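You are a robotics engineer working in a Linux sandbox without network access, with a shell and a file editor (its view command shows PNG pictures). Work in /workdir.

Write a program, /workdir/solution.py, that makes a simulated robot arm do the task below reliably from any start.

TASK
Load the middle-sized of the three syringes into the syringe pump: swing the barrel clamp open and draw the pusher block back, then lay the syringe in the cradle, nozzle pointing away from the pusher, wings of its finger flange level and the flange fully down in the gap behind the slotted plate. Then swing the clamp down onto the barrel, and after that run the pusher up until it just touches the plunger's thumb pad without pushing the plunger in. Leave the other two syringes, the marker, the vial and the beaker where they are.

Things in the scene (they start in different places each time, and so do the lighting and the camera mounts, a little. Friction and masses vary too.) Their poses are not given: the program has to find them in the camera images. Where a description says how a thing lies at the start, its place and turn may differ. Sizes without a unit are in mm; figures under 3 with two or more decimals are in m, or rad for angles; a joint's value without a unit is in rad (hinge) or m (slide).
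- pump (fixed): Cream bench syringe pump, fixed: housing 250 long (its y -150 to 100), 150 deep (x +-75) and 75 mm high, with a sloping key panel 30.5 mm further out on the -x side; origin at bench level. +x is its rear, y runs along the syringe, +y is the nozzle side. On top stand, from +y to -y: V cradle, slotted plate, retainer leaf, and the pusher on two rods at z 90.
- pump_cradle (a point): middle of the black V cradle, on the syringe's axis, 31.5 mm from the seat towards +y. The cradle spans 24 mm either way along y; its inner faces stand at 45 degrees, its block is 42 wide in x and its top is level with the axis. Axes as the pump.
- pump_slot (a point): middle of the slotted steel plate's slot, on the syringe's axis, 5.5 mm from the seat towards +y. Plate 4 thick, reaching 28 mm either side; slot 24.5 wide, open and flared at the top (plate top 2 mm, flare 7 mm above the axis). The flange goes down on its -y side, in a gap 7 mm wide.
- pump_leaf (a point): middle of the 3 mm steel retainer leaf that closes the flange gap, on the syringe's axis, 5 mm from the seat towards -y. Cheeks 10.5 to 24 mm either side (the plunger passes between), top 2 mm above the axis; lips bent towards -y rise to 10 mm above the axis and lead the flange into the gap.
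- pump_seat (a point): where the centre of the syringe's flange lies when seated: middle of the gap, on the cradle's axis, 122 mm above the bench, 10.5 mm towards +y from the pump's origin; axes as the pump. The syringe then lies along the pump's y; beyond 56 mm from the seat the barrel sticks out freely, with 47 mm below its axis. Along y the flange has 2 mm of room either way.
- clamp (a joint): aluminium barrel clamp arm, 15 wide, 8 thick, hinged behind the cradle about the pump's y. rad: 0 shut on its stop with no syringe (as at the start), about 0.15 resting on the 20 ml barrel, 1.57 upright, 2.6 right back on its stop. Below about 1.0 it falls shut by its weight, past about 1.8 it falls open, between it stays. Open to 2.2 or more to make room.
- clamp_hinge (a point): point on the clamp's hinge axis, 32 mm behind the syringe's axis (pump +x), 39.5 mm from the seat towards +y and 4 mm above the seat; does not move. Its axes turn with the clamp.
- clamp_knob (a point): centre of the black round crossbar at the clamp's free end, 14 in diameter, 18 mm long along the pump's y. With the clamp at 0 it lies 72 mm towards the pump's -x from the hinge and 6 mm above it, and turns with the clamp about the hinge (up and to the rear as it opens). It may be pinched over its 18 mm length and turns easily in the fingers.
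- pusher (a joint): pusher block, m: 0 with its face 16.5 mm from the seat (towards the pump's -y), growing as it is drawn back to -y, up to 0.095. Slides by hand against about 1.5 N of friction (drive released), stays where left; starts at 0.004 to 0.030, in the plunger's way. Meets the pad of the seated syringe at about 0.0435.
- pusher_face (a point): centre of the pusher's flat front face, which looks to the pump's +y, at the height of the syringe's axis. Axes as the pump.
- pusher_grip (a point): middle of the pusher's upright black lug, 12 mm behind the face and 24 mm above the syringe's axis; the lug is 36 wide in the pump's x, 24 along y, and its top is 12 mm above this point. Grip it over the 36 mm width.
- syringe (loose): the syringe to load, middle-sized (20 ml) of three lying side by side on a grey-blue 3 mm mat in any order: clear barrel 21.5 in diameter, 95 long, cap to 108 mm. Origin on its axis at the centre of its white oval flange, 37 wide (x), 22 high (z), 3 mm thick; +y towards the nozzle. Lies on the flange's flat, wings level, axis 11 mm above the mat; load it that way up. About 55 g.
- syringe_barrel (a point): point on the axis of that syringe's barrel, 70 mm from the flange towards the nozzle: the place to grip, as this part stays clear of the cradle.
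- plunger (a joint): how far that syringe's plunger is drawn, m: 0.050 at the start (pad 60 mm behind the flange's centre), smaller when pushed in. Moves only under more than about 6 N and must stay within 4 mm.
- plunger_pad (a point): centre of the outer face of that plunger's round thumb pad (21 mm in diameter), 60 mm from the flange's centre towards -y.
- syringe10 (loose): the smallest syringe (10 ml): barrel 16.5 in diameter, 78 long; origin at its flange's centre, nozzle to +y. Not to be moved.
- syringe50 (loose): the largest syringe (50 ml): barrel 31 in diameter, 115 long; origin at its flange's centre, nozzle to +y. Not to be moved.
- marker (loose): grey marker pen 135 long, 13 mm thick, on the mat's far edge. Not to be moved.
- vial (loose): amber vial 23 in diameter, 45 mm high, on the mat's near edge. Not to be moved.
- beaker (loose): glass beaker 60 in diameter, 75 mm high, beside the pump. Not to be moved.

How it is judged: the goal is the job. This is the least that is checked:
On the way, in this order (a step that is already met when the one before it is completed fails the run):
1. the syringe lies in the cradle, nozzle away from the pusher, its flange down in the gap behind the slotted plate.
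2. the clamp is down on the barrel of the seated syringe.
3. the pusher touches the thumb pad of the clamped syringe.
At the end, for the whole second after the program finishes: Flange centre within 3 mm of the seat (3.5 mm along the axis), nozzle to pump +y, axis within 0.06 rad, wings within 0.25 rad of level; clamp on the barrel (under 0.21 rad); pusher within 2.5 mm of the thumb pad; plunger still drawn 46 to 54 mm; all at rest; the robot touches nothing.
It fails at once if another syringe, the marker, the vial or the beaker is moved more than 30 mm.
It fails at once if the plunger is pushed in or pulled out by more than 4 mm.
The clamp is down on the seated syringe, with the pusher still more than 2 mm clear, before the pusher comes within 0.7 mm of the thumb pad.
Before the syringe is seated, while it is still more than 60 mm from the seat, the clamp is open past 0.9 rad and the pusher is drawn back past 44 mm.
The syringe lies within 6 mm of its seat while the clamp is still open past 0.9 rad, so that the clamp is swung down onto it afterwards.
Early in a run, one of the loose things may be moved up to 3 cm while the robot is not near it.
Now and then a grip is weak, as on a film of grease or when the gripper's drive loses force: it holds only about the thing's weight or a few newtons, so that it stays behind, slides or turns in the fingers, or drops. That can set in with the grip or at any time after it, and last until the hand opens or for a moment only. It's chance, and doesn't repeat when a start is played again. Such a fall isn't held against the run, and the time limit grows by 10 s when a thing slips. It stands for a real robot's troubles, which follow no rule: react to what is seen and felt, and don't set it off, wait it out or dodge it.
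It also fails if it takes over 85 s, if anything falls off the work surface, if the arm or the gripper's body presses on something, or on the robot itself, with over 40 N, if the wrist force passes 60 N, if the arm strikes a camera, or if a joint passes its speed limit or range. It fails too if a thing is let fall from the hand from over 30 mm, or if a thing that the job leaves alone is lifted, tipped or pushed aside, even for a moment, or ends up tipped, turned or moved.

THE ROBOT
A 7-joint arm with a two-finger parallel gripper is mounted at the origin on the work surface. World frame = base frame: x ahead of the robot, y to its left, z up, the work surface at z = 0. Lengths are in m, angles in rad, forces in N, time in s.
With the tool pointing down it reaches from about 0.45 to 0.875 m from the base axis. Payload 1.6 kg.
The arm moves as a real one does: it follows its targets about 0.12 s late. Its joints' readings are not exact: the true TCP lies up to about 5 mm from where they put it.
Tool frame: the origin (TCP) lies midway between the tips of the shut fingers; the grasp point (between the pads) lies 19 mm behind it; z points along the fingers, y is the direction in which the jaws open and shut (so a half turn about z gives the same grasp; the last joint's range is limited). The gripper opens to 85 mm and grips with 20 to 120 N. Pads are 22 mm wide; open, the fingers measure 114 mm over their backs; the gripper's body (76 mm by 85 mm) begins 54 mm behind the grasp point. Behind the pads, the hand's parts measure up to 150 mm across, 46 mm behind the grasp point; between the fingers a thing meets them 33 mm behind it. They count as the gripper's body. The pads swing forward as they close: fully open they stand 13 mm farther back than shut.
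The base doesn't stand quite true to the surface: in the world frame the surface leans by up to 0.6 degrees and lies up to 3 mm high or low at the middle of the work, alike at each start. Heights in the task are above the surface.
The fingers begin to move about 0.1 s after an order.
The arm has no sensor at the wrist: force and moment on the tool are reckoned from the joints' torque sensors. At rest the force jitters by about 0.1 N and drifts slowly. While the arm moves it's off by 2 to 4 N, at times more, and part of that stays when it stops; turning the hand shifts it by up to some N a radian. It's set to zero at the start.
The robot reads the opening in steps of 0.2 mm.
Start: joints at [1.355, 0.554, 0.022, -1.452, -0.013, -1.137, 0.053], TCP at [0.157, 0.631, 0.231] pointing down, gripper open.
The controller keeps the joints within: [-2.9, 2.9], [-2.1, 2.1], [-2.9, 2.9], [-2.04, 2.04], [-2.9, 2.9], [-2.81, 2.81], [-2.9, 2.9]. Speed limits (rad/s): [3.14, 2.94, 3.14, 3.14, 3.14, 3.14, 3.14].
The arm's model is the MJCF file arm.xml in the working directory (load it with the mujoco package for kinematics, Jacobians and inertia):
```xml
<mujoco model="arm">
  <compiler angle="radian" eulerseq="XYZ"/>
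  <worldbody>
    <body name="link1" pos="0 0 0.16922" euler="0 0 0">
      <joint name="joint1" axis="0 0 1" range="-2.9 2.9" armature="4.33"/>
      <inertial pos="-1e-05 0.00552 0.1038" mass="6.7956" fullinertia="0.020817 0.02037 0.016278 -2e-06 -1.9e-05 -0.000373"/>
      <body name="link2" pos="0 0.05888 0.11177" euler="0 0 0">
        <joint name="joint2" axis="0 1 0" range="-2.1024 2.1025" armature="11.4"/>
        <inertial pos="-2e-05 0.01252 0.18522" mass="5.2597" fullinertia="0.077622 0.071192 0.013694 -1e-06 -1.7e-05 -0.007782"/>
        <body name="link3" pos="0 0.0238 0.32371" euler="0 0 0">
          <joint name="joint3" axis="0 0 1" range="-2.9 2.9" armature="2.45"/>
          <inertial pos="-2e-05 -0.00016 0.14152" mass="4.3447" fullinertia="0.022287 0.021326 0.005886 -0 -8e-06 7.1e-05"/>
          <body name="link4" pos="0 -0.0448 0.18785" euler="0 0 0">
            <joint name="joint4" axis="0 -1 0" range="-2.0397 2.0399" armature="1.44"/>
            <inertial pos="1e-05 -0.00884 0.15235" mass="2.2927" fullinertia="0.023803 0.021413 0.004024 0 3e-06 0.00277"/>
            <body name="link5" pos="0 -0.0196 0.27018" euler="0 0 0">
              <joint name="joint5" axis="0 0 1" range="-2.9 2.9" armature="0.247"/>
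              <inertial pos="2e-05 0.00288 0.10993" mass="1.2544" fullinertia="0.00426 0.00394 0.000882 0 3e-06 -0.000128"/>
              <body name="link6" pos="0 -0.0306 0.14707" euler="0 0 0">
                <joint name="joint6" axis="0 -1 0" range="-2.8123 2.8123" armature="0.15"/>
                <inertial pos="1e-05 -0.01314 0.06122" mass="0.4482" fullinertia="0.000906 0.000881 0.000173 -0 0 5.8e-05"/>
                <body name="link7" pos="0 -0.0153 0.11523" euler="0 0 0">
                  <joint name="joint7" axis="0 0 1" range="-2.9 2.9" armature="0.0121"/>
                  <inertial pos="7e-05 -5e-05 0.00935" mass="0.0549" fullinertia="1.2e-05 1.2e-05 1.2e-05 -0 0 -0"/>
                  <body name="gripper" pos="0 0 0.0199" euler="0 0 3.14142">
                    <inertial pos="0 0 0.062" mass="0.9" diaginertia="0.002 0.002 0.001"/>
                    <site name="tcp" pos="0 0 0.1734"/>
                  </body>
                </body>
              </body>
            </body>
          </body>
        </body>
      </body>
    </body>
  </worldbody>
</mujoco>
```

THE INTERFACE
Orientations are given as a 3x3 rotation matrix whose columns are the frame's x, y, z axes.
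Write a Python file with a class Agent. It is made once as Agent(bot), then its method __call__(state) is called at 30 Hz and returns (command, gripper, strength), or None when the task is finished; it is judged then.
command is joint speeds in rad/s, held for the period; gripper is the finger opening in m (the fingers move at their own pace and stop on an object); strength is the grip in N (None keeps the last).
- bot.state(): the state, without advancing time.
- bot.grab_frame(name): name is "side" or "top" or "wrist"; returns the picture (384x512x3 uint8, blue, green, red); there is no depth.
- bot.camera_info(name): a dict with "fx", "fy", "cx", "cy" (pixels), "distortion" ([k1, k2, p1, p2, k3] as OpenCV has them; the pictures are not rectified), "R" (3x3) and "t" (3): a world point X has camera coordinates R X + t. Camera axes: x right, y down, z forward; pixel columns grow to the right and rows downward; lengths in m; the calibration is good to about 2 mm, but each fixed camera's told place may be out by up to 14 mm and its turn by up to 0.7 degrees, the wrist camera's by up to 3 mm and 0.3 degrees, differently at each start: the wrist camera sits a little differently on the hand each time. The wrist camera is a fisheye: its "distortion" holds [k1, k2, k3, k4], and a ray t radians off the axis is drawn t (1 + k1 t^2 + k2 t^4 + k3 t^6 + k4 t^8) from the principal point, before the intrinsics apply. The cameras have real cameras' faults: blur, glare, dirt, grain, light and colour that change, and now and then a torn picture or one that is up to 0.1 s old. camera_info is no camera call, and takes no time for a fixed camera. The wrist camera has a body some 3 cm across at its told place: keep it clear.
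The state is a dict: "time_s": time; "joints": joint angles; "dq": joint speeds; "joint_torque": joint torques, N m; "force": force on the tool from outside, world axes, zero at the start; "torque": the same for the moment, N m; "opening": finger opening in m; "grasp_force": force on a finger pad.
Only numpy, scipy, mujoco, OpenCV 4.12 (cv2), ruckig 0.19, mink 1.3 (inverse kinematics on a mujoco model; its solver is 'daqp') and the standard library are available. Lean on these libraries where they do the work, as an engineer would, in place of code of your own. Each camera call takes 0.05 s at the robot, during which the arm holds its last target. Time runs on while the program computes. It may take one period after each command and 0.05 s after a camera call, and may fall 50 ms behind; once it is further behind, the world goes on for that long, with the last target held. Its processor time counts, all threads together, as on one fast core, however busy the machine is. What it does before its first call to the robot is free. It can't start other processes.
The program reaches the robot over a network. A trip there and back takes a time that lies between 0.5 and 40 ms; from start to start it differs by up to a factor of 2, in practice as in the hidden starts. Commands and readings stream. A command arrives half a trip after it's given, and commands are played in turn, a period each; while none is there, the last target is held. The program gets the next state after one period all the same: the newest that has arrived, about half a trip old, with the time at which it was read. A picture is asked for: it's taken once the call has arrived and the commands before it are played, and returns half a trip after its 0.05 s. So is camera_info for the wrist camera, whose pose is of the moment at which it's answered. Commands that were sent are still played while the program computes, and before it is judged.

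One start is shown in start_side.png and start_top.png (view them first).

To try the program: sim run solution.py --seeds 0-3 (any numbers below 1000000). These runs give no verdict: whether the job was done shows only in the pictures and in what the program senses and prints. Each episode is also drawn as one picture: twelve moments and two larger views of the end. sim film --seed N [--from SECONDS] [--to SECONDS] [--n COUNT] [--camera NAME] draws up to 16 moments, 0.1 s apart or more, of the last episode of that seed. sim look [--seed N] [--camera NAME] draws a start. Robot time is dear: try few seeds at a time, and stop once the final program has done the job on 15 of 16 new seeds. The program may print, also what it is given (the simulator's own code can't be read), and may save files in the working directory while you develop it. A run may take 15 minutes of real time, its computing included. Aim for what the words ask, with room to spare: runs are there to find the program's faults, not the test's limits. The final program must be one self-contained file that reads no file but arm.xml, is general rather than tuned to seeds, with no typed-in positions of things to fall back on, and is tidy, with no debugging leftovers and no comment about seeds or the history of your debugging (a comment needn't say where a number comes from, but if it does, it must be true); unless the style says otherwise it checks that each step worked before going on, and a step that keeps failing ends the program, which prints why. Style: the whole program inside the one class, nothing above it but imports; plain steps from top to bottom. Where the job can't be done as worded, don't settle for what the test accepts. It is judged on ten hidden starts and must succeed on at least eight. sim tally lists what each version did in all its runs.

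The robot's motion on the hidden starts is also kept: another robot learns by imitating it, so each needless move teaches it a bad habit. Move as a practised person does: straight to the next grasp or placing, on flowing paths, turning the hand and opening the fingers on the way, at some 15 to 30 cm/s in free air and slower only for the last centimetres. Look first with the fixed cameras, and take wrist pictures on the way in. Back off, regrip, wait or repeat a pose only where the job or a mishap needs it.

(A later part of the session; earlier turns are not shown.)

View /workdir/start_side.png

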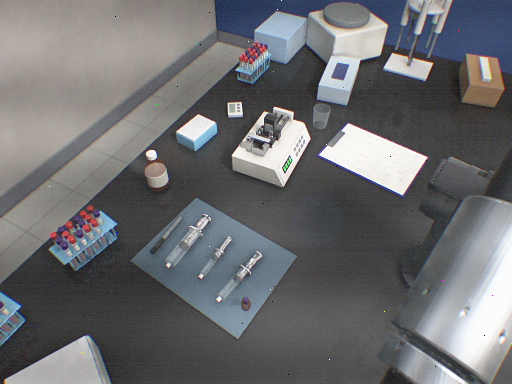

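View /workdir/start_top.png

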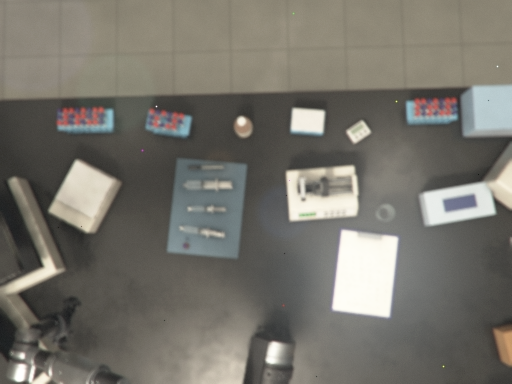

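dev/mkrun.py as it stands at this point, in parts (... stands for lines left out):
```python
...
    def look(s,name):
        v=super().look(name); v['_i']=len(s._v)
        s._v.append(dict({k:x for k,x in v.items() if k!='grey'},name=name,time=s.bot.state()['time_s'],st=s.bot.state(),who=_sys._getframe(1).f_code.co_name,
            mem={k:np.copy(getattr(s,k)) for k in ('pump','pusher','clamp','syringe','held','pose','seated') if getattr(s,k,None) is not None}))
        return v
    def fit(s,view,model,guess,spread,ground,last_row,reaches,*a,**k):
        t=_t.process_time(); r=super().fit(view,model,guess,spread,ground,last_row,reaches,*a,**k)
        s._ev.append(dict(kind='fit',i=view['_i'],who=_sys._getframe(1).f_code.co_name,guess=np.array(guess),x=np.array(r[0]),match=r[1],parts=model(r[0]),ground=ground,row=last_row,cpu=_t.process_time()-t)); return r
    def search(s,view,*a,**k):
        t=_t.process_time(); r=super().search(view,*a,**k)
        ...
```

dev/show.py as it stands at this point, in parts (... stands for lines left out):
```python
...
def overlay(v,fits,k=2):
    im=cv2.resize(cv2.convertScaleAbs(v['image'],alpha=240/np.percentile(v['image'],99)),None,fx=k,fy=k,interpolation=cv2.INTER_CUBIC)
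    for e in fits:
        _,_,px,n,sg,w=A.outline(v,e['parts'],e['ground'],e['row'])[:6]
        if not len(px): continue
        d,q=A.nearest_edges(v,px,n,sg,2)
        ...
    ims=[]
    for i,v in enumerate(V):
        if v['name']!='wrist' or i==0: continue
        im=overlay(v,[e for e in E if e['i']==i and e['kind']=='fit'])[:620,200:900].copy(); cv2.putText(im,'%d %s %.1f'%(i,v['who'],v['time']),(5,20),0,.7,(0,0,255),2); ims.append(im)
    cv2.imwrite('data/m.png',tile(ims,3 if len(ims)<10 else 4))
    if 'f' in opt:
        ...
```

```bash
cd /workdir; cp solution.py dev/v1.py; cat > dev/head.py <<'E'
import itertools

import cv2
import mink
import mujoco
import numpy as np
import ruckig
from scipy.spatial.transform import Rotation


class Agent:
    """Loads the 20 ml syringe into the syringe pump.

    A pose is (x, y, z, roll, pitch, yaw) in m and rad. The pump's frame has its origin at the
    seat. The hand's frame has its origin at the TCP, x towards the wrist camera and z up the
    fingers. Things are found by matching convex parts, given in mm, with the pictures.
    Methods that take time are generators, which yield one command per period.
    """

    class Failed(Exception):
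        """A step did not work; the text says why."""

    PERIOD = 1 / 30
    TRIES = 4
    FAST, NEAR, SLOW, CREEP = 0.28, 0.15, 0.05, 0.008       # m/s
    SEAT_HEIGHT, AXIS_ON_MAT = 0.122, 0.014                 # above the bench
    CLEAR_HEIGHT = 0.060                                    # above the seat, clear of the pump
    CLAMP_OPEN, CLAMP_ON_BARREL = 2.6, 0.15
    PUSHER_BACK, PUSHER_AT_PAD = 0.058, 0.0435
    BARREL_GRIP = 0.072                                     # from the flange
    BARREL_OPENING = 0.031

    # Blue, green, red. DULL parts hide what is behind them, but their own edges aren't used.
    WHITE, STEEL, DULL, BLACK = (220, 220, 220), (200, 200, 200), (130, 130, 130), (50, 50, 50)
    BENCH, MAT, CLEAR = (80, 80, 80), (170, 150, 125), (182, 167, 150)
    RUBBER, GREEN = (95, 95, 95), (40, 150, 40)

    def __init__(self, bot):
        cv2.setNumThreads(1)
        model = mujoco.MjModel.from_xml_path("arm.xml")
        self.target, self.measured = mink.Configuration(model), mink.Configuration(model)
        self.reach_task = mink.FrameTask("tcp", "site", position_cost=1.0, orientation_cost=0.3)
        self.elbow_task = mink.PostureTask(model, cost=[0, 0, 3e-3, 0, 0, 0, 0], gain=0.02)
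        self.elbow_task.set_target(np.zeros(7))
        self.limits = [mink.ConfigurationLimit(model, min_distance_from_limits=0.02)]

        self.bot = bot
        self.state = bot.state()
        self.forces = [self.state["force"]]
        self.target.update(self.state["joints"])
        self.pose = self.pose_of(self.hand(self.state))     # where the hand is told to be
        self.opening, self.strength = 0.085, 20
        self.grip_width = None      # the opening on the thing that is held
        self.free_force = None      # the force reading without load, while the hand gives way
        self.give = np.zeros(6)     # how far it has given way

        self.pump = self.syringe = None     # poses in the world
        self.pusher, self.clamp = 0.017, 0.0
        self.held = None            # the syringe's pose in the hand
        self.lay_down = None        # the hand's pose when it took the syringe from the bench
        self.seated = False
        self.scale_up = True        # the graduations face up, unless a fall has rolled the syringe
        self.wrong_places = []
        self.steps = self.job()

    def __call__(self, state):
        self.state = state
        self.forces.append(state["force"])
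        return next(self.steps, None)

    # ---------------------------------------------------------------- the job

    def job(self):
        try:
            self.calibrate_wrist_camera()
            self.find_pump()
            self.find_syringe()
            yield from self.attempt(self.approach_pump)
            yield from self.attempt(self.open_clamp, self.find_clamp)
            yield from self.attempt(self.draw_pusher_back)
            self.find_syringe()
            yield from self.attempt(self.load_syringe, self.find_lost_syringe)
            yield from self.attempt(self.shut_clamp, self.find_clamp)
            yield from self.attempt(self.run_pusher_up)
            yield from self.move((self.raised(self.CLEAR_HEIGHT), self.NEAR, 0))
            print("Done: the syringe is seated and clamped, and the pusher touches its thumb pad.")
        except self.Failed as reason:
            print(f"Giving up: {reason}.")

    def attempt(self, step, take_stock=None):
        """Runs a step; after a failure lets go, takes stock and tries again."""
        name = step.__name__.replace("_", " ")
        for tried in range(self.TRIES):
            try:
                if tried and take_stock:
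                    yield from take_stock()
                return (yield from step())
            except self.Failed as reason:
                print(f"{self.state['time_s']:.1f} s, {name}: {reason}.")
            if self.opening == 0:
                yield from self.release(max(self.state["opening"], 0.018) + 0.014)
        raise self.Failed(f"'{name}' failed {self.TRIES} times")

    def approach_pump(self):
        self.opening = 0.040
        yield from self.move((self.on_pump(-0.045, 0.03, 0.085), self.FAST, 0))
        yield from self.wait(0.17)
        view = self.look("wrist")
        turns = self.pump[5] + np.linspace(-0.08, 0.08, 7)
        self.pump = self.search(view, self.pump_sketch(), self.BENCH, self.pump, 0.045, turns, 0.003)[0][1]
        spread = (0.005, 0.005, 0.004, 0.007, 0.007, 0.03)
        self.track_pump(view, spread, reaches=(7, 4, 3))
        self.scan_pusher(view, 0.002, 0.032)
        if not self.track_pump(view, spread):
            raise self.Failed("the wrist camera can't make out the pump")

    def open_clamp(self):
        if self.clamp < 2.2:
            yield from self.swing_clamp(self.CLAMP_OPEN - 0.03)
        self.clamp = self.CLAMP_OPEN

    def draw_pusher_back(self):
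        nozzle_to_pump = np.cos(self.syringe[5] - self.pump[5]) < 0
        yield from self.grip_pusher(np.pi / 2 if nozzle_to_pump else -np.pi / 2)
        start = self.pusher
        yield from self.move((self.sliding(self.PUSHER_BACK), self.NEAR, 0))
        yield from self.release(0.052)
        view = self.look("wrist")
        self.scan_pusher(view, start - 0.002, self.PUSHER_BACK + 0.004)
        self.track_pump(view)
        if self.pusher < self.PUSHER_AT_PAD + 0.008:
            raise self.Failed(f"the pusher came back only to {1000 * self.pusher:.0f} mm")

    def load_syringe(self):
        if self.seated:
            return
        yield from self.pick_syringe()
        try:
            yield from self.carry_syringe()
            yield from self.seat_syringe()
        except self.Failed:
            if self.state["opening"] > 0.015:
                yield from self.lay_syringe_back()
            raise
        finally:
            self.syringe, self.held = self.pose_of(self.held_frame(self.hand(self.state))), None
        yield from self.release(self.BARREL_OPENING + 0.002)
        self.check_seated()

    def shut_clamp(self):
        if self.clamp > 0.21:
            yield from self.swing_clamp(self.CLAMP_ON_BARREL + 0.01)
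        view = self.look("wrist")
        self.track_pump(view)
        (self.clamp,), match = self.fit(view, lambda x: self.scene(view, clamp=x[0]), [self.clamp], [0.05], (6, 3, 2))
        if match < 0.35 or self.clamp > 0.21:
            raise self.Failed("the clamp isn't down on the barrel")
        self.check_seated(view)

    def run_pusher_up(self):
        """The flange has some play, so the syringe slides a little once the pusher touches it."""
        yield from self.grip_pusher(np.pi / 2)
        view = self.look("wrist")
        self.scan_pusher(view, self.pusher - 0.008, self.pusher + 0.008)
        self.track_pump(view)
        start = shift = self.syringe_shift(view)
        for _ in range(self.TRIES):
            before = self.pusher
            goal = min(self.PUSHER_AT_PAD - shift, before) - 0.0008
            path = self.path((self.sliding(min(goal + 0.003, before)), self.SLOW, 0.001),
                             (self.sliding(goal), self.CREEP, 0))
            yield from self.follow(path[:-10])
            resisted = not (yield from self.follow(path[-10:], touch=4 * self.matrix(self.pump)[:3, 1]))
            yield from self.wait(0.15)
            view = self.look("wrist")
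            self.scan_pusher(view, goal - 0.002, before + 0.002)
            (self.pusher,), _ = self.fit(view, lambda x: self.scene(view, pusher=x[0]), [self.pusher], [0.002])
            shift = self.syringe_shift(view)
            gap = self.pusher - (self.PUSHER_AT_PAD - shift)
            if gap > 0.0015:
                raise self.Failed(f"the pusher stopped {1000 * gap:.1f} mm short")
            if shift - start > 0.00025 or resisted or gap < -0.0012:
                return (yield from self.release(0.052))
        raise self.Failed("no sign of the pusher touching the thumb pad")

    # ---------------------------------------------------------------- clamp and pusher

    def swing_clamp(self, angle):
        yield from self.travel(self.at_knob(self.clamp), 0.040)
        yield from self.grip(0.018, 20, fixed=True)
        sweep = angle - self.clamp
        shares = self.profile(abs(sweep) * 0.072, self.NEAR)
        yield from self.follow([self.at_knob(self.clamp + share * sweep) for share in shares])
        yield from self.release(0.036)
        self.clamp = angle

    def find_clamp(self):
        """Left alone, the clamp lies shut, stands about upright or lies right back."""
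        yield from self.move((self.raised(0.10), self.NEAR, 0.015), (self.on_pump(-0.03, 0.0395, 0.10), self.NEAR, 0))
        yield from self.wait(0.17)
        view = self.look("wrist")
        self.clamp = self.CLAMP_OPEN
        self.track_pump(view)
        model = lambda x: self.scene(view, clamp=x[0])
        angles = np.r_[self.CLAMP_ON_BARREL * self.seated, np.arange(0.85, 2.0, 0.025)]
        (angle,), match = self.fit(view, model, self.best_of(view, model, angles[:, None]), [0.02])
        if match > 0.5:
            self.clamp = angle

    def grip_pusher(self, turn):
        yield from self.travel(self.on_pump(0, -0.0285 - self.pusher, 0.016, turn), 0.056)
        yield from self.grip(0.036, 20, fixed=True)

    def sliding(self, goal):
        """The pose that takes the gripped pusher from where it is to the goal."""
        return self.pose + [*self.matrix(self.pump)[:3, 1] * (self.pusher - goal), 0, 0, 0]

    # ---------------------------------------------------------------- the syringe

    def pick_syringe(self):
        on_bench = self.syringe[2] < 0.04
        if on_bench:
            yield from self.travel(self.at_barrel(0.055, 0.085), self.BARREL_OPENING)
            yield from self.wait(0.17)
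            if not any(self.track_lying_syringe(self.look("wrist")) for _ in range(2)):
                self.wrong_places.append(self.syringe[:2])
                raise self.Failed("the 20 ml syringe isn't where it seemed to be")
            self.lay_down = self.at_barrel(self.BARREL_GRIP, -0.007)
            yield from self.move((self.lay_down + [0, 0, 0.03, 0, 0, 0], self.NEAR, 0.012), (self.lay_down, self.NEAR, 0))
        else:
            past_cradle = np.clip(self.BARREL_GRIP - self.in_pump(self.syringe)[1], self.BARREL_GRIP, 0.086)
            yield from self.travel(self.at_barrel(past_cradle, -0.007), self.BARREL_OPENING)
        yield from self.grip(0.020, 40)
        self.held = self.pose_of(np.linalg.inv(self.hand(self.state)) @ self.matrix(self.syringe))
        self.held[[1, 5]] = 0, np.pi / 2        # the pads centre and align it

    def carry_syringe(self):
        above = self.carrying(self.CLEAR_HEIGHT)
        corner = np.clip((np.linalg.norm(above[:2] - self.pose[:2]) - 0.15) / 2.2, 0.02, 0.08)
        path = self.path((self.pose + [0, 0, 0.016, 0, 0, 0], self.SLOW, 0.0005),
                         (self.raised(self.CLEAR_HEIGHT, self.pose + [0, 0, 0.016, 0, 0, 0]), self.FAST, corner),
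                         (above, self.FAST, 0.01), (self.carrying(0.04), self.NEAR, 0))
        lifted = np.argmax(path[:, 2] > self.pose[2] + 0.014)
        yield from self.follow(path[:lifted], firm=True)
        self.check_hold()
        yield from self.follow(path[lifted:], firm=True)

    def seat_syringe(self):
        for _ in range(2):
            self.check_hold()
            path = self.path((self.carrying(0.015), self.NEAR, 0.005), (self.carrying(0), self.SLOW, 0))
            yield from self.follow(path, touch=np.array([0, 0, -8.0]))
            yield from self.wait(0.1)
            if self.in_pump(self.pose_of(self.held_frame(self.hand(self.state))))[2] < 0.005:
                return
            yield from self.move((self.carrying(0.04), self.NEAR, 0))
            yield from self.wait(0.17)
            self.track_pump(self.look("wrist"), (0.002, 0.002, 0.001, 0.002, 0.002, 0.004))
        raise self.Failed("the flange won't go down into its gap")

    def lay_syringe_back(self):
        """Lays a syringe that has slipped down where it was taken from.

        It may hang plunger down. The hand then comes down on a flat arc that drags the thumb pad
        over the mat, so that the syringe turns level in the fingers without a push on its plunger.
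        """
        length, tilt = self.BARREL_GRIP + 0.06, 0.0
        arc = lambda a: self.hand_pose(self.matrix(self.lay_down) @ self.matrix(
            (1.3 * length * (1 - np.cos(a)), 0, length * np.sin(a) + 0.001, 0, -0.35 * a, 0)))
        self.grip_width = None
        if self.pose[2] - self.lay_down[2] > 0.06:
            self.strength = 100
            height = length + 0.02 if self.in_pump(self.pose)[1] < 0.25 else self.CLEAR_HEIGHT
            yield from self.move((self.raised(height), self.NEAR, 0.03), (self.raised(height, self.lay_down), self.NEAR, 0))
            view = self.look("wrist")
            turned = lambda x: self.placed(self.syringe_parts(), view["hand"] @ self.matrix((0, 0, x[1], 0, x[0], 0))
                                           @ self.matrix((self.held[0] + x[2], 0, 0, 0, 0, np.pi / 2)))
            tilts = itertools.product(np.arange(0, 1.6, 0.08), [0.006], [0, 0.008, 0.016])
            tilt = min(self.best_of(view, turned, np.array(list(tilts)), self.MAT)[0] + 0.25, 1.4)
            if self.state["opening"] < 0.015:
                return
        yield from self.move((arc(tilt), self.NEAR, 0))
        self.strength = 20
        yield from self.follow([arc(tilt * (1 - share)) for share in self.profile(1.3 * length * tilt, 0.1)])

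    def find_lost_syringe(self):
        """Looks for the syringe in the cradle if it was lost over the pump, and else on the bench."""
        self.seated = False
        offset = self.in_pump(self.syringe)
        if np.hypot(*offset[:2]) < 0.1 and offset[2] > -0.02:
            yield from self.move((self.raised(self.CLEAR_HEIGHT), self.NEAR, 0.01),
                                 (self.on_pump(0, 0.06, self.CLEAR_HEIGHT, -np.pi / 2), self.NEAR, 0))
            yield from self.wait(0.3)
            if self.track_syringe_in_cradle(self.look("wrist"), anywhere=True):
                self.seated = self.lies_in_seat()
                return
        yield from self.move((self.raised(self.CLEAR_HEIGHT), self.FAST, 0))
        yield from self.wait(0.17)
        between = (self.mat[:2] + self.pose[:2]) / 2
        found = self.search_bench(self.look("side"), between, 0.3) + self.search_bench(self.look("wrist"), self.pose[:2], 0.18)
        doubt = lambda pose: 0.15 * sum(np.linalg.norm(pose[:2] - place) < 0.04 for place in self.wrong_places)
        self.syringe = max(found, key=lambda item: item[0] - doubt(item[1]))[1]

    def check_hold(self):
        """Measures how the syringe sits in the hand."""
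        slip = lambda x: self.pose_of(self.matrix((x[0], 0, self.held[2] + x[1], x[2], x[3], 0))
                                      @ self.matrix(self.held * [1, 1, 0, 1, 1, 1]))
        for _ in range(2):
            view = self.look("wrist")
            model = lambda x: self.scene(view, syringe=view["hand"] @ self.matrix(slip(x)))
            x, match = self.fit(view, model, np.zeros(4), (0.002, 0.001, 0.02, 0.03), (5, 3, 2), self.MAT)
            if match > 0.45 and abs(x[3]) < 0.08:
                self.held = slip(x * [1, 1, 0, abs(x[3]) > 0.035])
                return
        raise self.Failed("the syringe has slipped in the fingers")

    def check_seated(self, view=None):
        for _ in range(2):
            self.seated = self.track_syringe_in_cradle(view or self.look("wrist")) and self.lies_in_seat()
            if self.seated:
                return
            view = None
        raise self.Failed("the syringe doesn't lie in its seat")

    def lies_in_seat(self):
        return bool(np.all(np.abs(self.in_pump(self.syringe)) < (0.003, 0.003, 0.003, 0.05, 0.2, 0.05)))

    # ---------------------------------------------------------------- the fingers

    def grip(self, width, strength, fixed=False):
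        """Shuts the fingers; on a part that is fixed to the pump the hand then gives way to load."""
        yield from self.wait(0.05)
        self.opening, self.strength = 0.0, strength
        yield from self.wait(0.13)
        if fixed:
            self.free_force = np.mean(self.forces[-3:], axis=0)
        yield from self.wait(0.13)
        for _ in range(20):
            before = self.state["opening"]
            yield from self.wait(0.07)
            if before - self.state["opening"] < 0.0005:
                break
        if abs(self.state["opening"] - width) > 0.002:
            raise self.Failed(f"the fingers shut to {1000 * self.state['opening']:.1f} mm")
        if self.state["grasp_force"] < 0.4 * strength:
            raise self.Failed("the grip is weak")
        self.grip_width = self.state["opening"]

    def release(self, opening):
        yield from self.wait(0.07)
        self.feel_grip()
        self.pose, self.give, self.free_force = self.pose + self.give, np.zeros(6), None
        self.opening, self.grip_width = opening, None
        for _ in range(30):
            yield self.command(self.pose)
            if self.state["opening"] > opening - 0.004:
                break

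    def feel_grip(self, firm=False):
        width, self.grip_width = self.grip_width, None
        if width and self.state["opening"] < width - 0.0015:
            raise self.Failed("it has slipped out of the fingers")
        if firm and self.state["grasp_force"] < 0.4 * self.strength:
            raise self.Failed("the grip has gone weak")
        self.grip_width = width

    # ---------------------------------------------------------------- poses

    def on_pump(self, x, y, z, turn=0.0):
        return self.hand_pose(self.matrix(self.pump) @ self.matrix((x, y, z, 0, 0, turn)))

    def in_pump(self, pose):
        return self.pose_of(np.linalg.inv(self.matrix(self.pump)) @ self.matrix(pose))

    def at_knob(self, angle):
        x, y, z, _ = self.clamp_frame(angle) @ (-0.072, 0, 0.006, 1)
        return self.on_pump(x, y, z - 0.010)

    def at_barrel(self, along, height):
        """Over the barrel, the camera above the flange; near the base the hand leans to reach it."""
        frame = self.matrix(self.syringe) @ self.matrix((0, along, height, 0, 0, -np.pi / 2))
        x, y = frame[:2, 3]
        radius = np.hypot(x, y)
        lean = np.clip((0.505 - radius) / 0.3, 0, 0.45) * np.array([-y, x, 0]) / radius
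        frame[:3, :3] = Rotation.from_rotvec(lean).as_matrix() @ frame[:3, :3]
        return self.hand_pose(frame)

    def carrying(self, height):
        """Holds the syringe this high above its seat, a little towards the leaf's guiding lips."""
        syringe = self.matrix(self.pump) @ self.matrix((0, -0.0004, height, 0, 0, 0))
        return self.hand_pose(syringe @ np.linalg.inv(self.matrix(self.held)))

    def held_frame(self, hand):
        return hand @ self.matrix(self.held)

    def raised(self, height, pose=None):
        pose = np.array(self.pose if pose is None else pose)
        pose[2] = max(pose[2], self.pump[2] + height)
        return pose

    def hand_pose(self, frame):
        """A frame as a pose, with the yaw unwrapped into the range of the last joint."""
        pose = self.pose_of(frame)
        bearing = np.arctan2(pose[1], pose[0])
        pose[5] = bearing + (pose[5] - bearing + np.pi) % (2 * np.pi) - np.pi
        return pose

    def hand(self, state):
        self.measured.update(state["joints"])
        tcp = self.measured.get_transform_frame_to_world("tcp", "site").as_matrix()
        return tcp @ np.diag([1.0, -1, -1, 1])

    def clamp_frame(self, angle):
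        return self.matrix((0.032, 0.0395, 0.004, 0, angle, 0))

    @staticmethod
    def matrix(pose):
        frame = np.eye(4)
        frame[:3, :3], frame[:3, 3] = Rotation.from_euler("XYZ", pose[3:6]).as_matrix(), pose[:3]
        return frame

    @staticmethod
    def pose_of(frame):
        return np.r_[frame[:3, 3], Rotation.from_matrix(frame[:3, :3]).as_euler("XYZ")]

    # ---------------------------------------------------------------- motion

    def travel(self, goal, opening):
        """Up, over and down in one flowing path, setting the fingers once they are clear."""
        top = self.pump[2] + self.CLEAR_HEIGHT
        path = self.path((self.raised(self.CLEAR_HEIGHT), self.FAST, 0.010),
                         (self.raised(self.CLEAR_HEIGHT, goal), self.FAST, max(0.010, 0.8 * (top - goal[2] - 0.035))),
                         (goal, self.NEAR, 0))
        clear = np.argmax(path[:, 2] > top - 0.012)
        yield from self.follow(path[:clear])
        self.opening = opening
        yield from self.follow(path[clear:])

    def move(self, *legs):
        yield from self.follow(self.path(*legs))

    def path(self, *legs):
        """Legs are (goal, speed, corner): when 'corner' of one is left, as much of the next is done."""
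        path, start = np.tile(self.pose, (900, 1)), self.pose
        begin = end = handover = corner = 0
        for goal, speed, next_corner in legs:
            change = goal - start
            length = max(np.linalg.norm(change[:3]), 0.14 * np.linalg.norm(change[3:]))
            shares = self.profile(length, speed)
            begin = max(begin, handover - np.sum(shares * length < corner))
            path[begin:] += np.outer(np.pad(shares, (0, len(path) - begin - len(shares)), "edge"), change)
            start, corner, end = goal, next_corner, max(end, begin + len(shares))
            handover = begin + np.sum((1 - shares) * length > corner)
        return path[:end]

    def profile(self, length, speed):
        """The share of a way that is covered after each period."""
        length = max(length, 1e-6)
        request, trajectory = ruckig.InputParameter(1), ruckig.Trajectory(1)
        request.current_position, request.target_position = [0.0], [length]
        request.max_velocity, request.max_acceleration, request.max_jerk = [speed], [0.7], [4.0]
        ruckig.Ruckig(1).calculate(request, trajectory)
        times = np.arange(self.PERIOD, trajectory.duration, self.PERIOD)
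        return np.array([trajectory.at_time(t)[0][0] / length for t in times] + [1.0])

    def follow(self, path, touch=None, firm=False):
        """Follows a path while feeling for knocks and slips.

        'touch' is the most force that the hand is to exert: on meeting it, it stops where it is
        and False is returned.
        """
        unloaded = np.mean(self.forces[-5:], axis=0)
        for pose in path:
            step = pose - self.pose
            yield self.command(pose)
            if touch is not None and (unloaded - self.state["force"]) @ touch > touch @ touch:
                self.stop_pressing()
                return False
            if np.linalg.norm(self.state["force"] - self.forces[-10:][0]) > 25:
                self.stop_pressing()
                raise self.Failed("the hand has run into something")
            try:
                self.feel_grip(firm)
            except self.Failed:
                for share in (0.8, 0.6, 0.4, 0.2):
                    yield self.command(self.pose + share * step)
                raise
        return True

    def stop_pressing(self):
        self.pose = np.r_[self.hand(self.state)[:3, 3] - self.give[:3], self.pose[3:]]

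    def wait(self, seconds):
        for _ in range(round(seconds / self.PERIOD)):
            yield self.command(self.pose)

    def command(self, pose):
        if self.free_force is not None:
            load = self.state["force"] - self.free_force
            excess = load * (1 - 3 / max(np.linalg.norm(load), 3))      # the reading is good to about 3 N
            self.give[:3] = np.clip(self.give[:3] + excess * self.PERIOD / 7000, -0.004, 0.004)
        self.pose, before = np.array(pose), self.target.q
        tcp = self.matrix(self.pose + self.give) @ np.diag([1.0, -1, -1, 1])
        self.reach_task.set_target(mink.SE3.from_matrix(tcp))
        for _ in range(2):
            step = mink.solve_ik(self.target, [self.reach_task, self.elbow_task], 1.0, "daqp",
                                 damping=1e-9, limits=self.limits)
            self.target.integrate_inplace(step, 1.0)
        speeds = (self.target.q - before) / self.PERIOD
        speeds /= max(1.0, np.abs(speeds).max() / 2.6)
        self.target.update(before + speeds * self.PERIOD)
        return speeds, self.opening, self.strength

    # ---------------------------------------------------------------- finding things

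    def calibrate_wrist_camera(self):
        """Finds how the camera sits on the hand from where it sees the finger pads."""
        self.lens = self.bot.camera_info("wrist")
        told = np.eye(4)
        told[:3, :3], told[:3, 3] = self.lens["R"], self.lens["t"]
        self.hand_to_camera = told @ self.hand(self.state)
        eye = self.matrix((*np.linalg.inv(self.hand_to_camera)[:3, 3], 0, 0, 0))
        error = lambda x: eye @ self.matrix(x) @ np.linalg.inv(eye)
        pads = self.pad_parts(self.state["opening"])
        for _ in range(self.TRIES):
            view = self.look("wrist")
            x, match = self.fit(view, lambda x: self.placed(pads, view["hand"] @ error(x)), np.zeros(6),
                                [0.0015] * 3 + [0.0025] * 3, (9, 8, 6, 4, 3, 2, 2), ground=None)
            if match > 0.55:
                self.hand_to_camera = self.hand_to_camera @ error(x)
                return
        raise self.Failed("the wrist camera can't make out the finger pads")

    def find_pump(self):
        """Finds the pump and the mat anywhere within the arm's reach, to a centimetre or two."""
        top, side = self.look("top"), self.look("side")
        sketch, ahead = self.pump_sketch(), (0.55, 0)
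        score, pose = self.search(top, sketch, self.BENCH, (*ahead, self.SEAT_HEIGHT), 0.42,
                                  np.arange(-np.pi, np.pi, 0.1), 0.007, level=0.075)[0]
        if score < 0.3:
            raise self.Failed("the top camera shows no pump")
        turns = pose[5] + np.linspace(-0.1, 0.1, 7)
        poses = [self.search(view, sketch, self.BENCH, pose, 0.06, turns, 0.004, level=0.075)[0][1] for view in (top, side)]
        self.pump, self.pump_from_side = np.mean(poses, axis=0), poses[1]
        mat = [(self.box((-172, 172), (-132, 132), (0,)), self.MAT)]
        self.mat = self.search(top, mat, self.BENCH, (*ahead, 0.003), 0.45, np.arange(0, np.pi, 0.1), 0.008)[0][1]

    def find_syringe(self):
        """Finds the syringe on the mat, or again near where it was, as it may have been nudged."""
        view = self.look("side")
        if self.syringe is None:
            self.syringe = self.search_bench(view, self.mat[:2], 0.18)[0][1]
        else:
            self.syringe = self.search_bench(view, self.syringe[:2], 0.06, self.syringe[5] + np.linspace(-0.35, 0.35, 11))[0][1]

    def search_bench(self, view, around, reach, turns=None):
        turns = np.arange(-np.pi, np.pi, 0.07) if turns is None else turns
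        error = np.zeros(6)
        if view["name"] == "side":      # the pump shows by how much this camera is out
            error[:2] = (self.pump - self.pump_from_side)[:2]
        found = self.search(view, self.syringe_parts(marks=False), self.MAT, (*(around - error[:2]), self.AXIS_ON_MAT),
                            reach, turns, 0.003)
        return [(score, pose + error) for score, pose in found]

    def track_lying_syringe(self, view):
        turns = self.syringe[5] + np.linspace(-0.15, 0.15, 9)
        pose = self.search(view, self.syringe_parts(), self.MAT, self.syringe, 0.04, turns, 0.0015)[0][1]
        model = lambda x: self.placed(self.syringe_parts(), self.matrix(x))
        results = []
        for self.scale_up in (True, False) if self.lay_down is not None else (True,):
            pose_and_match = self.fit(view, model, pose, (0.003, 0.003, 0.003, 0.004, 0.004, 0.03), (4, 3, 2, 2), self.MAT)
            results.append((*pose_and_match, self.scale_up))
        pose, match, self.scale_up = max(results, key=lambda result: result[1])
        if match > 0.5:
            self.syringe = pose
        return match > 0.5

    def track_syringe_in_cradle(self, view, anywhere=False):
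        """Looks for it about the seat or, 'anywhere', also further off and with its flange up."""
        model = lambda x: self.scene(view, syringe=self.matrix(self.pump) @ self.matrix(x))
        shifts, lifts = (np.arange(-0.03, 0.031, 0.002), np.arange(0, 0.025, 0.006)) if anywhere else (np.arange(-0.003, 0.0031, 0.001), [0])
        guesses = np.array([(0, y, z, -z / 0.055, 0, 0) for y in shifts for z in lifts])
        spread = np.array([0.0005, 0.002, 0.0015, 0.015, 0.05, 0.01]) * (1 + anywhere)
        x, match = self.fit(view, model, self.best_of(view, model, guesses), spread)
        if match > 0.45:
            self.syringe = self.pose_of(self.matrix(self.pump) @ self.matrix(x))
        return match > 0.45

    def syringe_shift(self, view):
        """How far the seated syringe lies from the seat towards the nozzle."""
        frame = lambda x: self.matrix(self.pump) @ self.matrix((x[0], x[1], 0, 0, 0, 0))
        x, _ = self.fit(view, lambda x: self.scene(view, syringe=frame(x)), [0, self.in_pump(self.syringe)[1]], (0.0005, 0.002))
        self.syringe = self.pose_of(frame(x))
        return x[1]

    def scan_pusher(self, view, low, high):
        positions = np.arange(low, high + 0.001, 0.0015)[:, None]
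        self.pusher, = self.best_of(view, lambda x: self.scene(view, pusher=x[0]), positions)

    def track_pump(self, view, spread=(0.0004, 0.0003, 0.0004, 0.002, 0.002, 0.001), reaches=(3, 3, 2)):
        x, match = self.fit(view, lambda x: self.scene(view, pump=x[:6], pusher=x[6]),
                            np.r_[self.pump, self.pusher], (*spread, 0.002), reaches)
        if match > 0.5:
            self.pump, self.pusher = x[:6], x[6]
        return match > 0.5

    # ---------------------------------------------------------------- shapes

    def scene(self, view, pump=None, pusher=None, clamp=None, syringe=None):
        """What the wrist camera should see at the pump, each part covering those before it."""
        pump = self.matrix(self.pump if pump is None else pump)
        pusher = self.pusher if pusher is None else pusher
        clamp = self.clamp if clamp is None else clamp
        if syringe is None and self.held is not None:
            syringe = self.held_frame(view["hand"])
        elif syringe is None and self.seated:
            syringe = self.matrix(self.syringe)
        parts = self.placed(self.pump_parts(pusher), pump)
        if self.in_pump((*view["eye"], 0, 0, 0))[1] < -self.pusher:
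            parts.pop()     # the pusher's face is turned away
        if syringe is not None:
            over_pump = np.linalg.norm(syringe[:2, 3] - pump[:2, 3]) < 0.1 and syringe[2, 3] > 0.05
            parts += self.placed(self.syringe_parts(dull_body=over_pump), syringe)
        parts += self.placed(self.clamp_parts(), pump @ self.clamp_frame(clamp))
        half = 500 * view["opening"]
        fingers = [(self.box((-13, 13), (side * (half - 1), side * (half + 22)), (0, 60)), self.DULL) for side in (-1, 1)]
        return parts + self.placed(fingers, view["hand"])

    def pump_parts(self, pusher):
        """Housing, display, end plate, lead screw, leaf, cradle, slotted plate and pusher.

        Rounded edges make the outlines a little smaller than the nominal sizes.
        """
        box, face = self.box, -16.5 - 1000 * pusher
        length, cradle = (-159.7, 89.2), (7.5, 55.4)
        return [
            (np.vstack([box((-74.6, 74.6), length, (-122, -48.2)), box((-105.2,), length, (-122, -109.6))]), self.WHITE),
            (np.vstack([box((-83,), (-5, 56), (-63,)), box((-93,), (-5, 56), (-85,))]), self.GREEN),
            (box((-35.9, 35.9), (-158, -148.5), (-47, -15)), self.WHITE),
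            (self.rod((-144.5, -6.5), 3.3) - (0, 0, 32), self.BLACK),
            (box((-8, 8), (-147, -139), (-38, -26)), self.DULL),
            (box((-27, 27), (-10, 7.5), (-38, 5)), self.DULL),
            (box((-33.4, 33.4), (face - 25.1, face - 1.3), (-43, -17)), self.BLACK),
            *[(np.vstack([box((x,), cradle, (1.2,)), box((0,), cradle, (-15,))]), self.BLACK) for x in (-17.5, 17.5)],
            (box((-28, 28), (3.5, 9), (-17, 2)), self.DULL),
            (box((-17.2, 17.2), (face - 23.2, face - 1.1), (-17, 35.7)), self.BLACK),
            (box((-14.3, 14.3), (face,), (-14.7, 14.7)), self.STEEL)]

    def pump_sketch(self):
        """The pump as it stands at the start, for finding it from afar."""
        clamp = [(1000 * points, shade) for points, shade in self.placed(self.clamp_parts(), self.clamp_frame(0))]
        return self.pump_parts(self.pusher)[:-1] + clamp

    def clamp_parts(self):
        return [(self.rod((-8.6, 8.6), 6.8) + (-72, 0, 6), self.BLACK), (self.box((-66, 8), (-7.1, 7.1), (9.3,)), self.WHITE)]

    def syringe_parts(self, marks=True, dull_body=False):
        """Barrel, plunger, stopper and cap; flange and thumb pad; graduations."""
        box, rod = self.box, self.rod
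        body = [(rod((0, 95), 10.65), self.CLEAR), (box((-7.9, 7.9), (-59, 30), (0,)), self.WHITE),
                (rod((30.2, 38), 9.5), self.RUBBER), (rod((95, 108), 5.5), self.WHITE)]
        ends = [(rod((-1.6, 1.6), 11) * (18.6 / 11, 1, 1), self.WHITE), (rod((-60, -57.2), 10.4), self.WHITE)]
        if dull_body:       # against the pump these may look lighter or darker
            body, ends[1] = [(points, self.DULL) for points, _ in body], (ends[1][0], self.DULL)
        lines = [(box((-3, 3) if k % 2 else (-5.4, 5.4), (17.5 + 6 * k, 18.5 + 6 * k), (10.9,)), self.BLACK) for k in range(11)]
        return body + ends + (lines if marks and self.scale_up else [])

    def pad_parts(self, opening):
        half = 500 * opening
        tip = 57.6 - np.sqrt(57.5 ** 2 - (half - 5.7) ** 2)     # the pads swing back as they open
        return [(np.vstack([self.box((-10.9, 10.9), y, (tip + 3.6, tip + 37)), self.box((-7.3, 7.3), y, (tip,))]), self.BLACK)
                for y in ((half, half + 6.6), (-half, -half - 6.6))]

E
python - <<'E'
s=open('dev/v1.py').read()
t=s[s.index('    @staticmethod\n    def box('):]
t=t.replace('''        if name != "wrist":
            return dict(self.bot.camera_info(name), image=image)
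        hand = self.hand(self.bot.state())
        camera = self.hand_to_camera @ np.linalg.inv(hand)
        grey = cv2.GaussianBlur(cv2.transform(np.float32(image), np.array([[0, 0.5, 0.5]])), (0, 0), 0.7)
        return dict(self.lens, R=camera[:3, :3], t=camera[:3, 3], image=image, grey=grey, hand=hand)
''','''        if name == "wrist":
            state = self.bot.state()
            hand = self.hand(state)
            camera = self.hand_to_camera @ np.linalg.inv(hand)
            grey = cv2.GaussianBlur(cv2.transform(np.float32(image), np.array([[0, 0.5, 0.5]])), (0, 0), 0.7)
            view = dict(self.lens, R=camera[:3, :3], t=camera[:3, 3], grey=grey, hand=hand, opening=state["opening"])
        else:
            view = self.bot.camera_info(name)
        return dict(view, name=name, image=image, eye=-view["R"].T @ view["t"])
''')
t=t.replace('eye = -view["R"].T @ view["t"] - centre','eye = view["eye"] - centre').replace('np.r_[place, guess[2:5], turn]','np.r_[place, centre[2], 0, 0, turn]')
t=t.replace('def outline(self, view, parts, ground, last_row):','def outline(self, view, parts, wanted, ground):')
t=t.replace('''Points along the parts' visible outlines, some 3 pixels apart.''','''Points along the visible outlines of the wanted parts, some 3 pixels apart.''')
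t=t.replace('if shade not in (self.DULL, self.GREEN):','if wanted[number - 1] and shade not in (self.DULL, self.GREEN):')
t=t.replace('''        rows = rows[np.all((rows[:, 3:5] > 8) & (rows[:, 3:5] < (owner.shape[1] - 8, last_row)), axis=1)]''','''        rows = rows[np.all((rows[:, 3:5] > 8) & (rows[:, 3:5] < (504, 300)), axis=1)]     # above the knuckles''')
t=t[:t.index('    def fit(')]+'''    @staticmethod
    def moving(parts, *variants):
        return [any(not np.array_equal(points, other[k][0]) for other in variants) for k, (points, _) in enumerate(parts)]

    def best_of(self, view, model, guesses, ground=BENCH):
        """The guess for which the parts of model(guess) that differ lie best on the picture's edges."""
        wanted, scores = self.moving(model(guesses[0]), model(guesses[-1])), []
        for guess in guesses:
            _, _, pixel, normal, sign, weight = self.outline(view, model(guess), wanted, ground)
            if len(pixel) < 10:
                scores.append(-np.inf)
                continue
            distance, distinct = self.nearest_edges(view, pixel, normal, sign, 2)
            scores.append(weight @ (distinct * (np.abs(distance) < 1.5) - 0.5))
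        return guesses[np.argmax(scores)]

    def fit(self, view, model, guess, spread, reaches=(3, 2, 2), ground=BENCH):
        """Adjusts model(x) to the picture's edges, held to the guess by its spread.

        Edges are sought ever closer by ('reaches', in pixels). Returns x and the share of the
        moving parts' outline that lies on edges.
        """
        corners = lambda parts: np.vstack([points for points, _ in parts])
        guess, spread = np.array(guess), np.array(spread)
        parts, variants = model(guess), [model(guess + 0.01 * step) for step in np.diag(spread)]
        wanted, nudges = self.moving(parts, *variants), [corners(variant) for variant in variants] - corners(parts)
        change = np.zeros(len(spread) + 1)      # in units of the spread; the last is glare's bloom
        for reach in reaches:
            parts = model(guess + change[:-1] * spread)
            ends, share, pixel, normal, sign, weight = self.outline(view, parts, wanted, ground)
            if len(pixel) < 10:
                return guess, 0.0
            distance, distinct = self.nearest_edges(view, pixel, normal, sign, reach)
            nudged = corners(parts) + nudges
            moved = self.project(view, nudged[:, ends[:, 0]] * (1 - share) + nudged[:, ends[:, 1]] * share)
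            jacobian = np.c_[100 * np.sum((moved - pixel) * normal, axis=2).T, -0.3 * sign]
            needed = distance + jacobian[:, :-1] @ change[:-1]
            for _ in range(4):
                miss = needed - jacobian @ change
                weighted = jacobian.T * (weight * distinct / (1 + (miss / (0.3 * reach)) ** 2) / 1.5 ** 2)
                change = np.linalg.solve(weighted @ jacobian + np.eye(len(change)), weighted @ needed)
        return guess + change[:-1] * spread, np.average((np.abs(miss) < 1.2) * distinct, weights=weight)
'''
open('solution.py','w').write(open('dev/head.py').read()+t)
m=open('dev/mkrun.py').read()
m=m.replace("def fit(s,view,model,guess,spread,ground,last_row,reaches,*a,**k):","def fit(s,view,model,guess,spread,reaches=(3,2,2),ground=_Base.BENCH):").replace("super().fit(view,model,guess,spread,ground,last_row,reaches,*a,**k)","super().fit(view,model,guess,spread,reaches,ground); t=_t.process_time()-t; p=model(r[0])").replace("parts=model(r[0]),ground=ground,row=last_row,cpu=_t.process_time()-t","parts=p,wanted=s.moving(p,model(r[0]+1e-4)),ground=ground,cpu=t")
m=m.replace("    def search(s","""    def best_of(s,view,*a,**k):
        t=_t.process_time(); r=super().best_of(view,*a,**k)
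        s._ev.append(dict(kind='best',i=view['_i'],who=_sys._getframe(1).f_code.co_name,x=r,match=0,cpu=_t.process_time()-t)); return r
    def search(s""")
m=m.replace("'pose','seated')","'pose','seated','hand_to_camera')")
open('dev/mkrun.py','w').write(m)
m=open('dev/show.py').read()
m=m.replace("A.outline(v,e['parts'],e['ground'],e['row'])","A.outline(v,e['parts'],e['wanted'],e['ground'])").replace("[e for e in E if e['i']==i and e['kind']=='fit']","list({e['who']:e for e in E if e['i']==i and e['kind']=='fit'}.values())")
open('dev/show.py','w').write(m)
E
mkdir -p data/old; cp data/r*.pkl data/old/
cat > dev/replay.py <<'E'
# offline check of the new perception on the pictures of the first runs
from show import *
import time
class Bot:
    def state(s): return s.st
    def grab_frame(s,n): return s.img
    def camera_info(s,n): return s.info
def run(s):
    V,E,L=pickle.load(open(f'data/old/r{s}.pkl','rb')); b=Bot(); b.st=V[0]['st']; a=Agent(b)
    def v(i):
        w=dict(V[i]); w['eye']=-w['R'].T@w['t']; w['opening']=w['st']['opening']; w['grey']=cv2.GaussianBlur(cv2.transform(np.float32(w['image']),np.array([[0,.5,.5]])),(0,0),.7); return w
    f0=a.fit
    def fit(*p,**k):
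        t=time.process_time(); r=f0(*p,**k); print('   ',sys._getframe(1).f_code.co_name,(r[0]*1000).round(1),'%.2f %.3f'%(r[1],time.process_time()-t)); return r
    a.fit=fit
    print('seed',s)
    a.look=lambda n:v({'top':1,'side':2}[n]); a.find_pump(); print(a.pump)
    w=v(5); sc,a.pump=a.search(w,a.pump_sketch(),a.BENCH,a.pump,.045,a.pump[5]+np.linspace(-.08,.08,7),.003)[0]; print(sc,a.pump)
    sp=(.005,.005,.004,.007,.007,.03); a.track_pump(w,sp,(7,4,3)); a.scan_pusher(w,.002,.032); a.track_pump(w,sp)
    a.clamp=2.6; w=v(7); t=time.process_time(); a.scan_pusher(w,a.pusher,.07); print('scan',time.process_time()-t); a.track_pump(w)
    a.syringe=V[9]['mem']['syringe']+0; a.syringe[:2]=[e for e in E if e['i']==9][0]['x'][:2]+.01; a.track_lying_syringe(v(9))
    a.held=a.pose_of(np.linalg.inv(V[10]['hand'])@a.matrix(a.syringe)); a.held[[1,5]]=0,np.pi/2; print(a.held*1000)
    for i in(10,11): a.look=lambda n:v(i); a.check_hold()
    a.held=None; a.look=lambda n:v(12); a.check_seated()
    a.clamp=.16; w=v(13); a.track_pump(w); a.clamp=a.fit(w,lambda x:a.scene(w,clamp=x[0]),[a.clamp],[.05],(6,3,2))[0][0]; a.check_seated(w)
    w=v(14); a.scan_pusher(w,a.pusher-.008,a.pusher+.008); a.track_pump(w); a.syringe_shift(w)
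    w=v(15); a.scan_pusher(w,.025,.06); a.fit(w,lambda x:a.scene(w,pusher=x[0]),[a.pusher],[.002]); a.syringe_shift(w)
for s in (0,11,12,13,14): run(s)
E
python dev/replay.py
```

```text
seed 0
[ 0.58  -0.139  0.122  0.     0.    -0.192]
0.629305362701416 [ 0.583 -0.143  0.122  0.     0.    -0.165]
    track_pump [ 584.7 -143.3  123.3    3.7    5.7 -181.8   20.1] 0.94 0.022
    track_pump [ 584.8 -143.3  123.3    4.3    6.2 -181.8   20.1] 0.94 0.021
scan 0.11351022700000013
    track_pump [ 583.7 -142.9  123.3    3.4   10.1 -182.3   63.5] 0.84 0.020
    track_lying_syringe [  589.2   254.7    14.5     0.7     0.2 -3020.1] 0.70 0.020
[  72.063    0.       6.323    0.79    -0.454 1570.796]
    check_hold [-0.6 -1.  -4.5 13.5] 0.79 0.028
    check_hold [ 0.2  0.1  2.  13.8] 0.83 0.025
    track_syringe_in_cradle [ 0.6 -0.8 -1.2 -2.1 30.7 -4.1] 0.86 0.027
    track_pump [ 584.6 -143.7  123.     1.9    8.5 -182.4   62.4] 0.92 0.022
    run [151.1] 0.83 0.014
    track_syringe_in_cradle [-0.1 -0.2  0.3 -2.4 24.2 -1.2] 0.71 0.019
    track_pump [ 583.6 -143.6  123.1    1.4   11.2 -182.1   62.9] 0.95 0.021
    syringe_shift [ 0.1 -0.3] 0.66 0.016
    run [44.2] 0.86 0.015
    syringe_shift [0.1 0.1] 0.78 0.017
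seed 11
[ 0.559 -0.132  0.122  0.     0.    -0.175]
0.498069703578949 [ 0.559 -0.129  0.122  0.     0.    -0.175]
    track_pump [ 558.7 -126.2  122.8   -6.9   -0.  -177.3   14.2] 0.74 0.016
    track_pump [ 558.7 -126.1  122.7   -8.5   -2.  -178.3    8. ] 0.85 0.015
scan 0.11224549699999997
    track_pump [ 558.2 -125.7  122.6   -6.9    2.8 -178.5   44. ] 0.77 0.015
    track_lying_syringe [ 521.8  211.7   14.1    0.     0.1 3040.8] 0.88 0.015
[  71.895    0.       5.973    1.487    0.719 1570.796]
    check_hold [-1.  -0.9  4.  46.2] 0.84 0.021
    check_hold [  0.6   0.4   1.9 -14.6] 0.84 0.020
    track_syringe_in_cradle [ 0.4  0.5 -1.5  3.6 11.5 -5.9] 0.80 0.021
    track_pump [ 558.6 -126.   122.7   -6.6    1.9 -178.4   44. ] 0.87 0.023
    run [156.5] 0.93 0.015
    track_syringe_in_cradle [-0.1 -0.1  0.8 -4.1 19.7 -0.4] 0.75 0.019
    track_pump [ 558.2 -125.9  122.5   -5.7    4.5 -178.3   43.9] 0.88 0.021
    syringe_shift [0.1 0. ] 0.84 0.016
    run [27.4] 0.81 0.014
    syringe_shift [-0.  1.] 0.10 0.016
seed 12
[ 0.568 -0.084  0.122  0.     0.    -0.125]
0.5679489374160767 [ 0.565 -0.09   0.122  0.     0.    -0.125]
    track_pump [ 564.1  -89.7  123.1   -1.1   -0.6 -120.3   22.3] 0.84 0.017
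    track_pump [ 564.2  -89.7  123.1   -1.2    0.  -120.1   22.3] 0.84 0.014
scan 0.07621146899999953
    track_pump [ 563.7  -90.1  123.3   -4.     2.  -119.9   59.4] 0.90 0.012
    track_lying_syringe [484.9 292.2  14.3  -1.3  -0.1  28.8] 0.80 0.015
[  72.434    0.       6.058   -2.279   -2.124 1570.796]
    check_hold [  0.7   0.1   3.5 -34.7] 0.70 0.036
    check_hold [-0.5 -0.1 10.1 -3.4] 0.86 0.020
    track_syringe_in_cradle [ 0.4 -0.7 -0.1  6.4 13.3  5.1] 0.81 0.020
    track_pump [ 563.9  -89.8  123.2   -2.1    4.1 -120.5   59.5] 0.87 0.022
    run [147.5] 0.92 0.014
    track_syringe_in_cradle [ 0.  -0.6  0.7 -6.3 29.3 -0.8] 0.74 0.019
    track_pump [ 563.4  -89.8  123.1   -2.3    8.1 -120.2   59.3] 0.83 0.020
    syringe_shift [ 0.  -0.7] 0.63 0.016
    run [43.7] 0.75 0.014
    syringe_shift [ 0.2 -0.4] 0.70 0.015
seed 13
[ 0.598 -0.097  0.122  0.     0.    -0.075]
0.6245697736740112 [ 0.595 -0.1    0.122  0.     0.    -0.075]
    track_pump [594.9 -97.2 123.3  -4.3  -3.4 -85.5  23.3] 0.91 0.016
    track_pump [594.8 -97.1 123.3  -4.7  -3.3 -85.3  23.3] 0.92 0.015
scan 0.08684913000000005
    track_pump [593.9 -97.1 123.1  -2.1   3.6 -85.5  65.5] 0.89 0.014
    track_lying_syringe [ 554.   296.6   14.3    1.2   -0.4 2663.6] 0.88 0.016
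[  71.22     0.       6.126    3.701    2.012 1570.796]
    check_hold [-0.7 -0.4 -1.9  7.7] 0.92 0.022
    check_hold [ 0.2  0.1 -0.6  3.4] 0.82 0.018
    track_syringe_in_cradle [  0.1   0.9   0.8  40.1 -37.7   6.7] 0.83 0.022
    track_pump [594.6 -96.5 123.   -3.7   4.  -85.2  66. ] 0.92 0.024
    run [146.3] 0.90 0.016
    track_syringe_in_cradle [ -0.2   1.6   1.   -8.9 -49.2   1.6] 0.75 0.019
    track_pump [594.1 -96.4 123.   -2.1   5.8 -85.4  66.4] 0.94 0.021
    syringe_shift [-0.   1.3] 0.76 0.016
    run [53.1] 0.92 0.015
    syringe_shift [-0.1  1.6] 0.84 0.017
seed 14
[ 0.595 -0.136  0.122  0.     0.     0.158]
0.6095300912857056 [ 0.592 -0.136  0.122  0.     0.     0.158]
    track_pump [ 590.7 -136.2  123.6   -1.7   -2.1  154.7   21.5] 0.85 0.016
    track_pump [ 590.7 -136.1  123.4   -2.2   -4.3  154.6   21.6] 0.84 0.016
scan 0.08588643500000082
    track_pump [ 589.4 -135.8  123.6   -4.2    4.7  154.2   58.2] 0.81 0.014
    track_lying_syringe [  567.8   237.7    14.2     0.     -0.1 -2730.2] 0.77 0.015
[  71.795    0.       6.294    2.454   -0.26  1570.796]
    check_hold [-0.5 -0.4 -5.6 18.6] 0.88 0.021
    check_hold [ 0.6  0.6 -2.   0. ] 0.89 0.019
    track_syringe_in_cradle [ 0.8 -1.8 -1.  16.7 20.3 -1.8] 0.90 0.021
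    track_pump [ 590.5 -136.3  123.5   -5.4    3.4  153.8   57.4] 0.89 0.022
    run [150.5] 0.86 0.015
    track_syringe_in_cradle [-0.1 -1.   0.6 -4.9  0.2  2.8] 0.79 0.019
    track_pump [ 589.8 -136.3  123.4   -5.     8.2  153.8   58.7] 0.89 0.021
    syringe_shift [-0.1 -1.2] 0.93 0.016
    run [44.4] 0.76 0.015
    syringe_shift [ 0.  -0.9] 0.70 0.016
```

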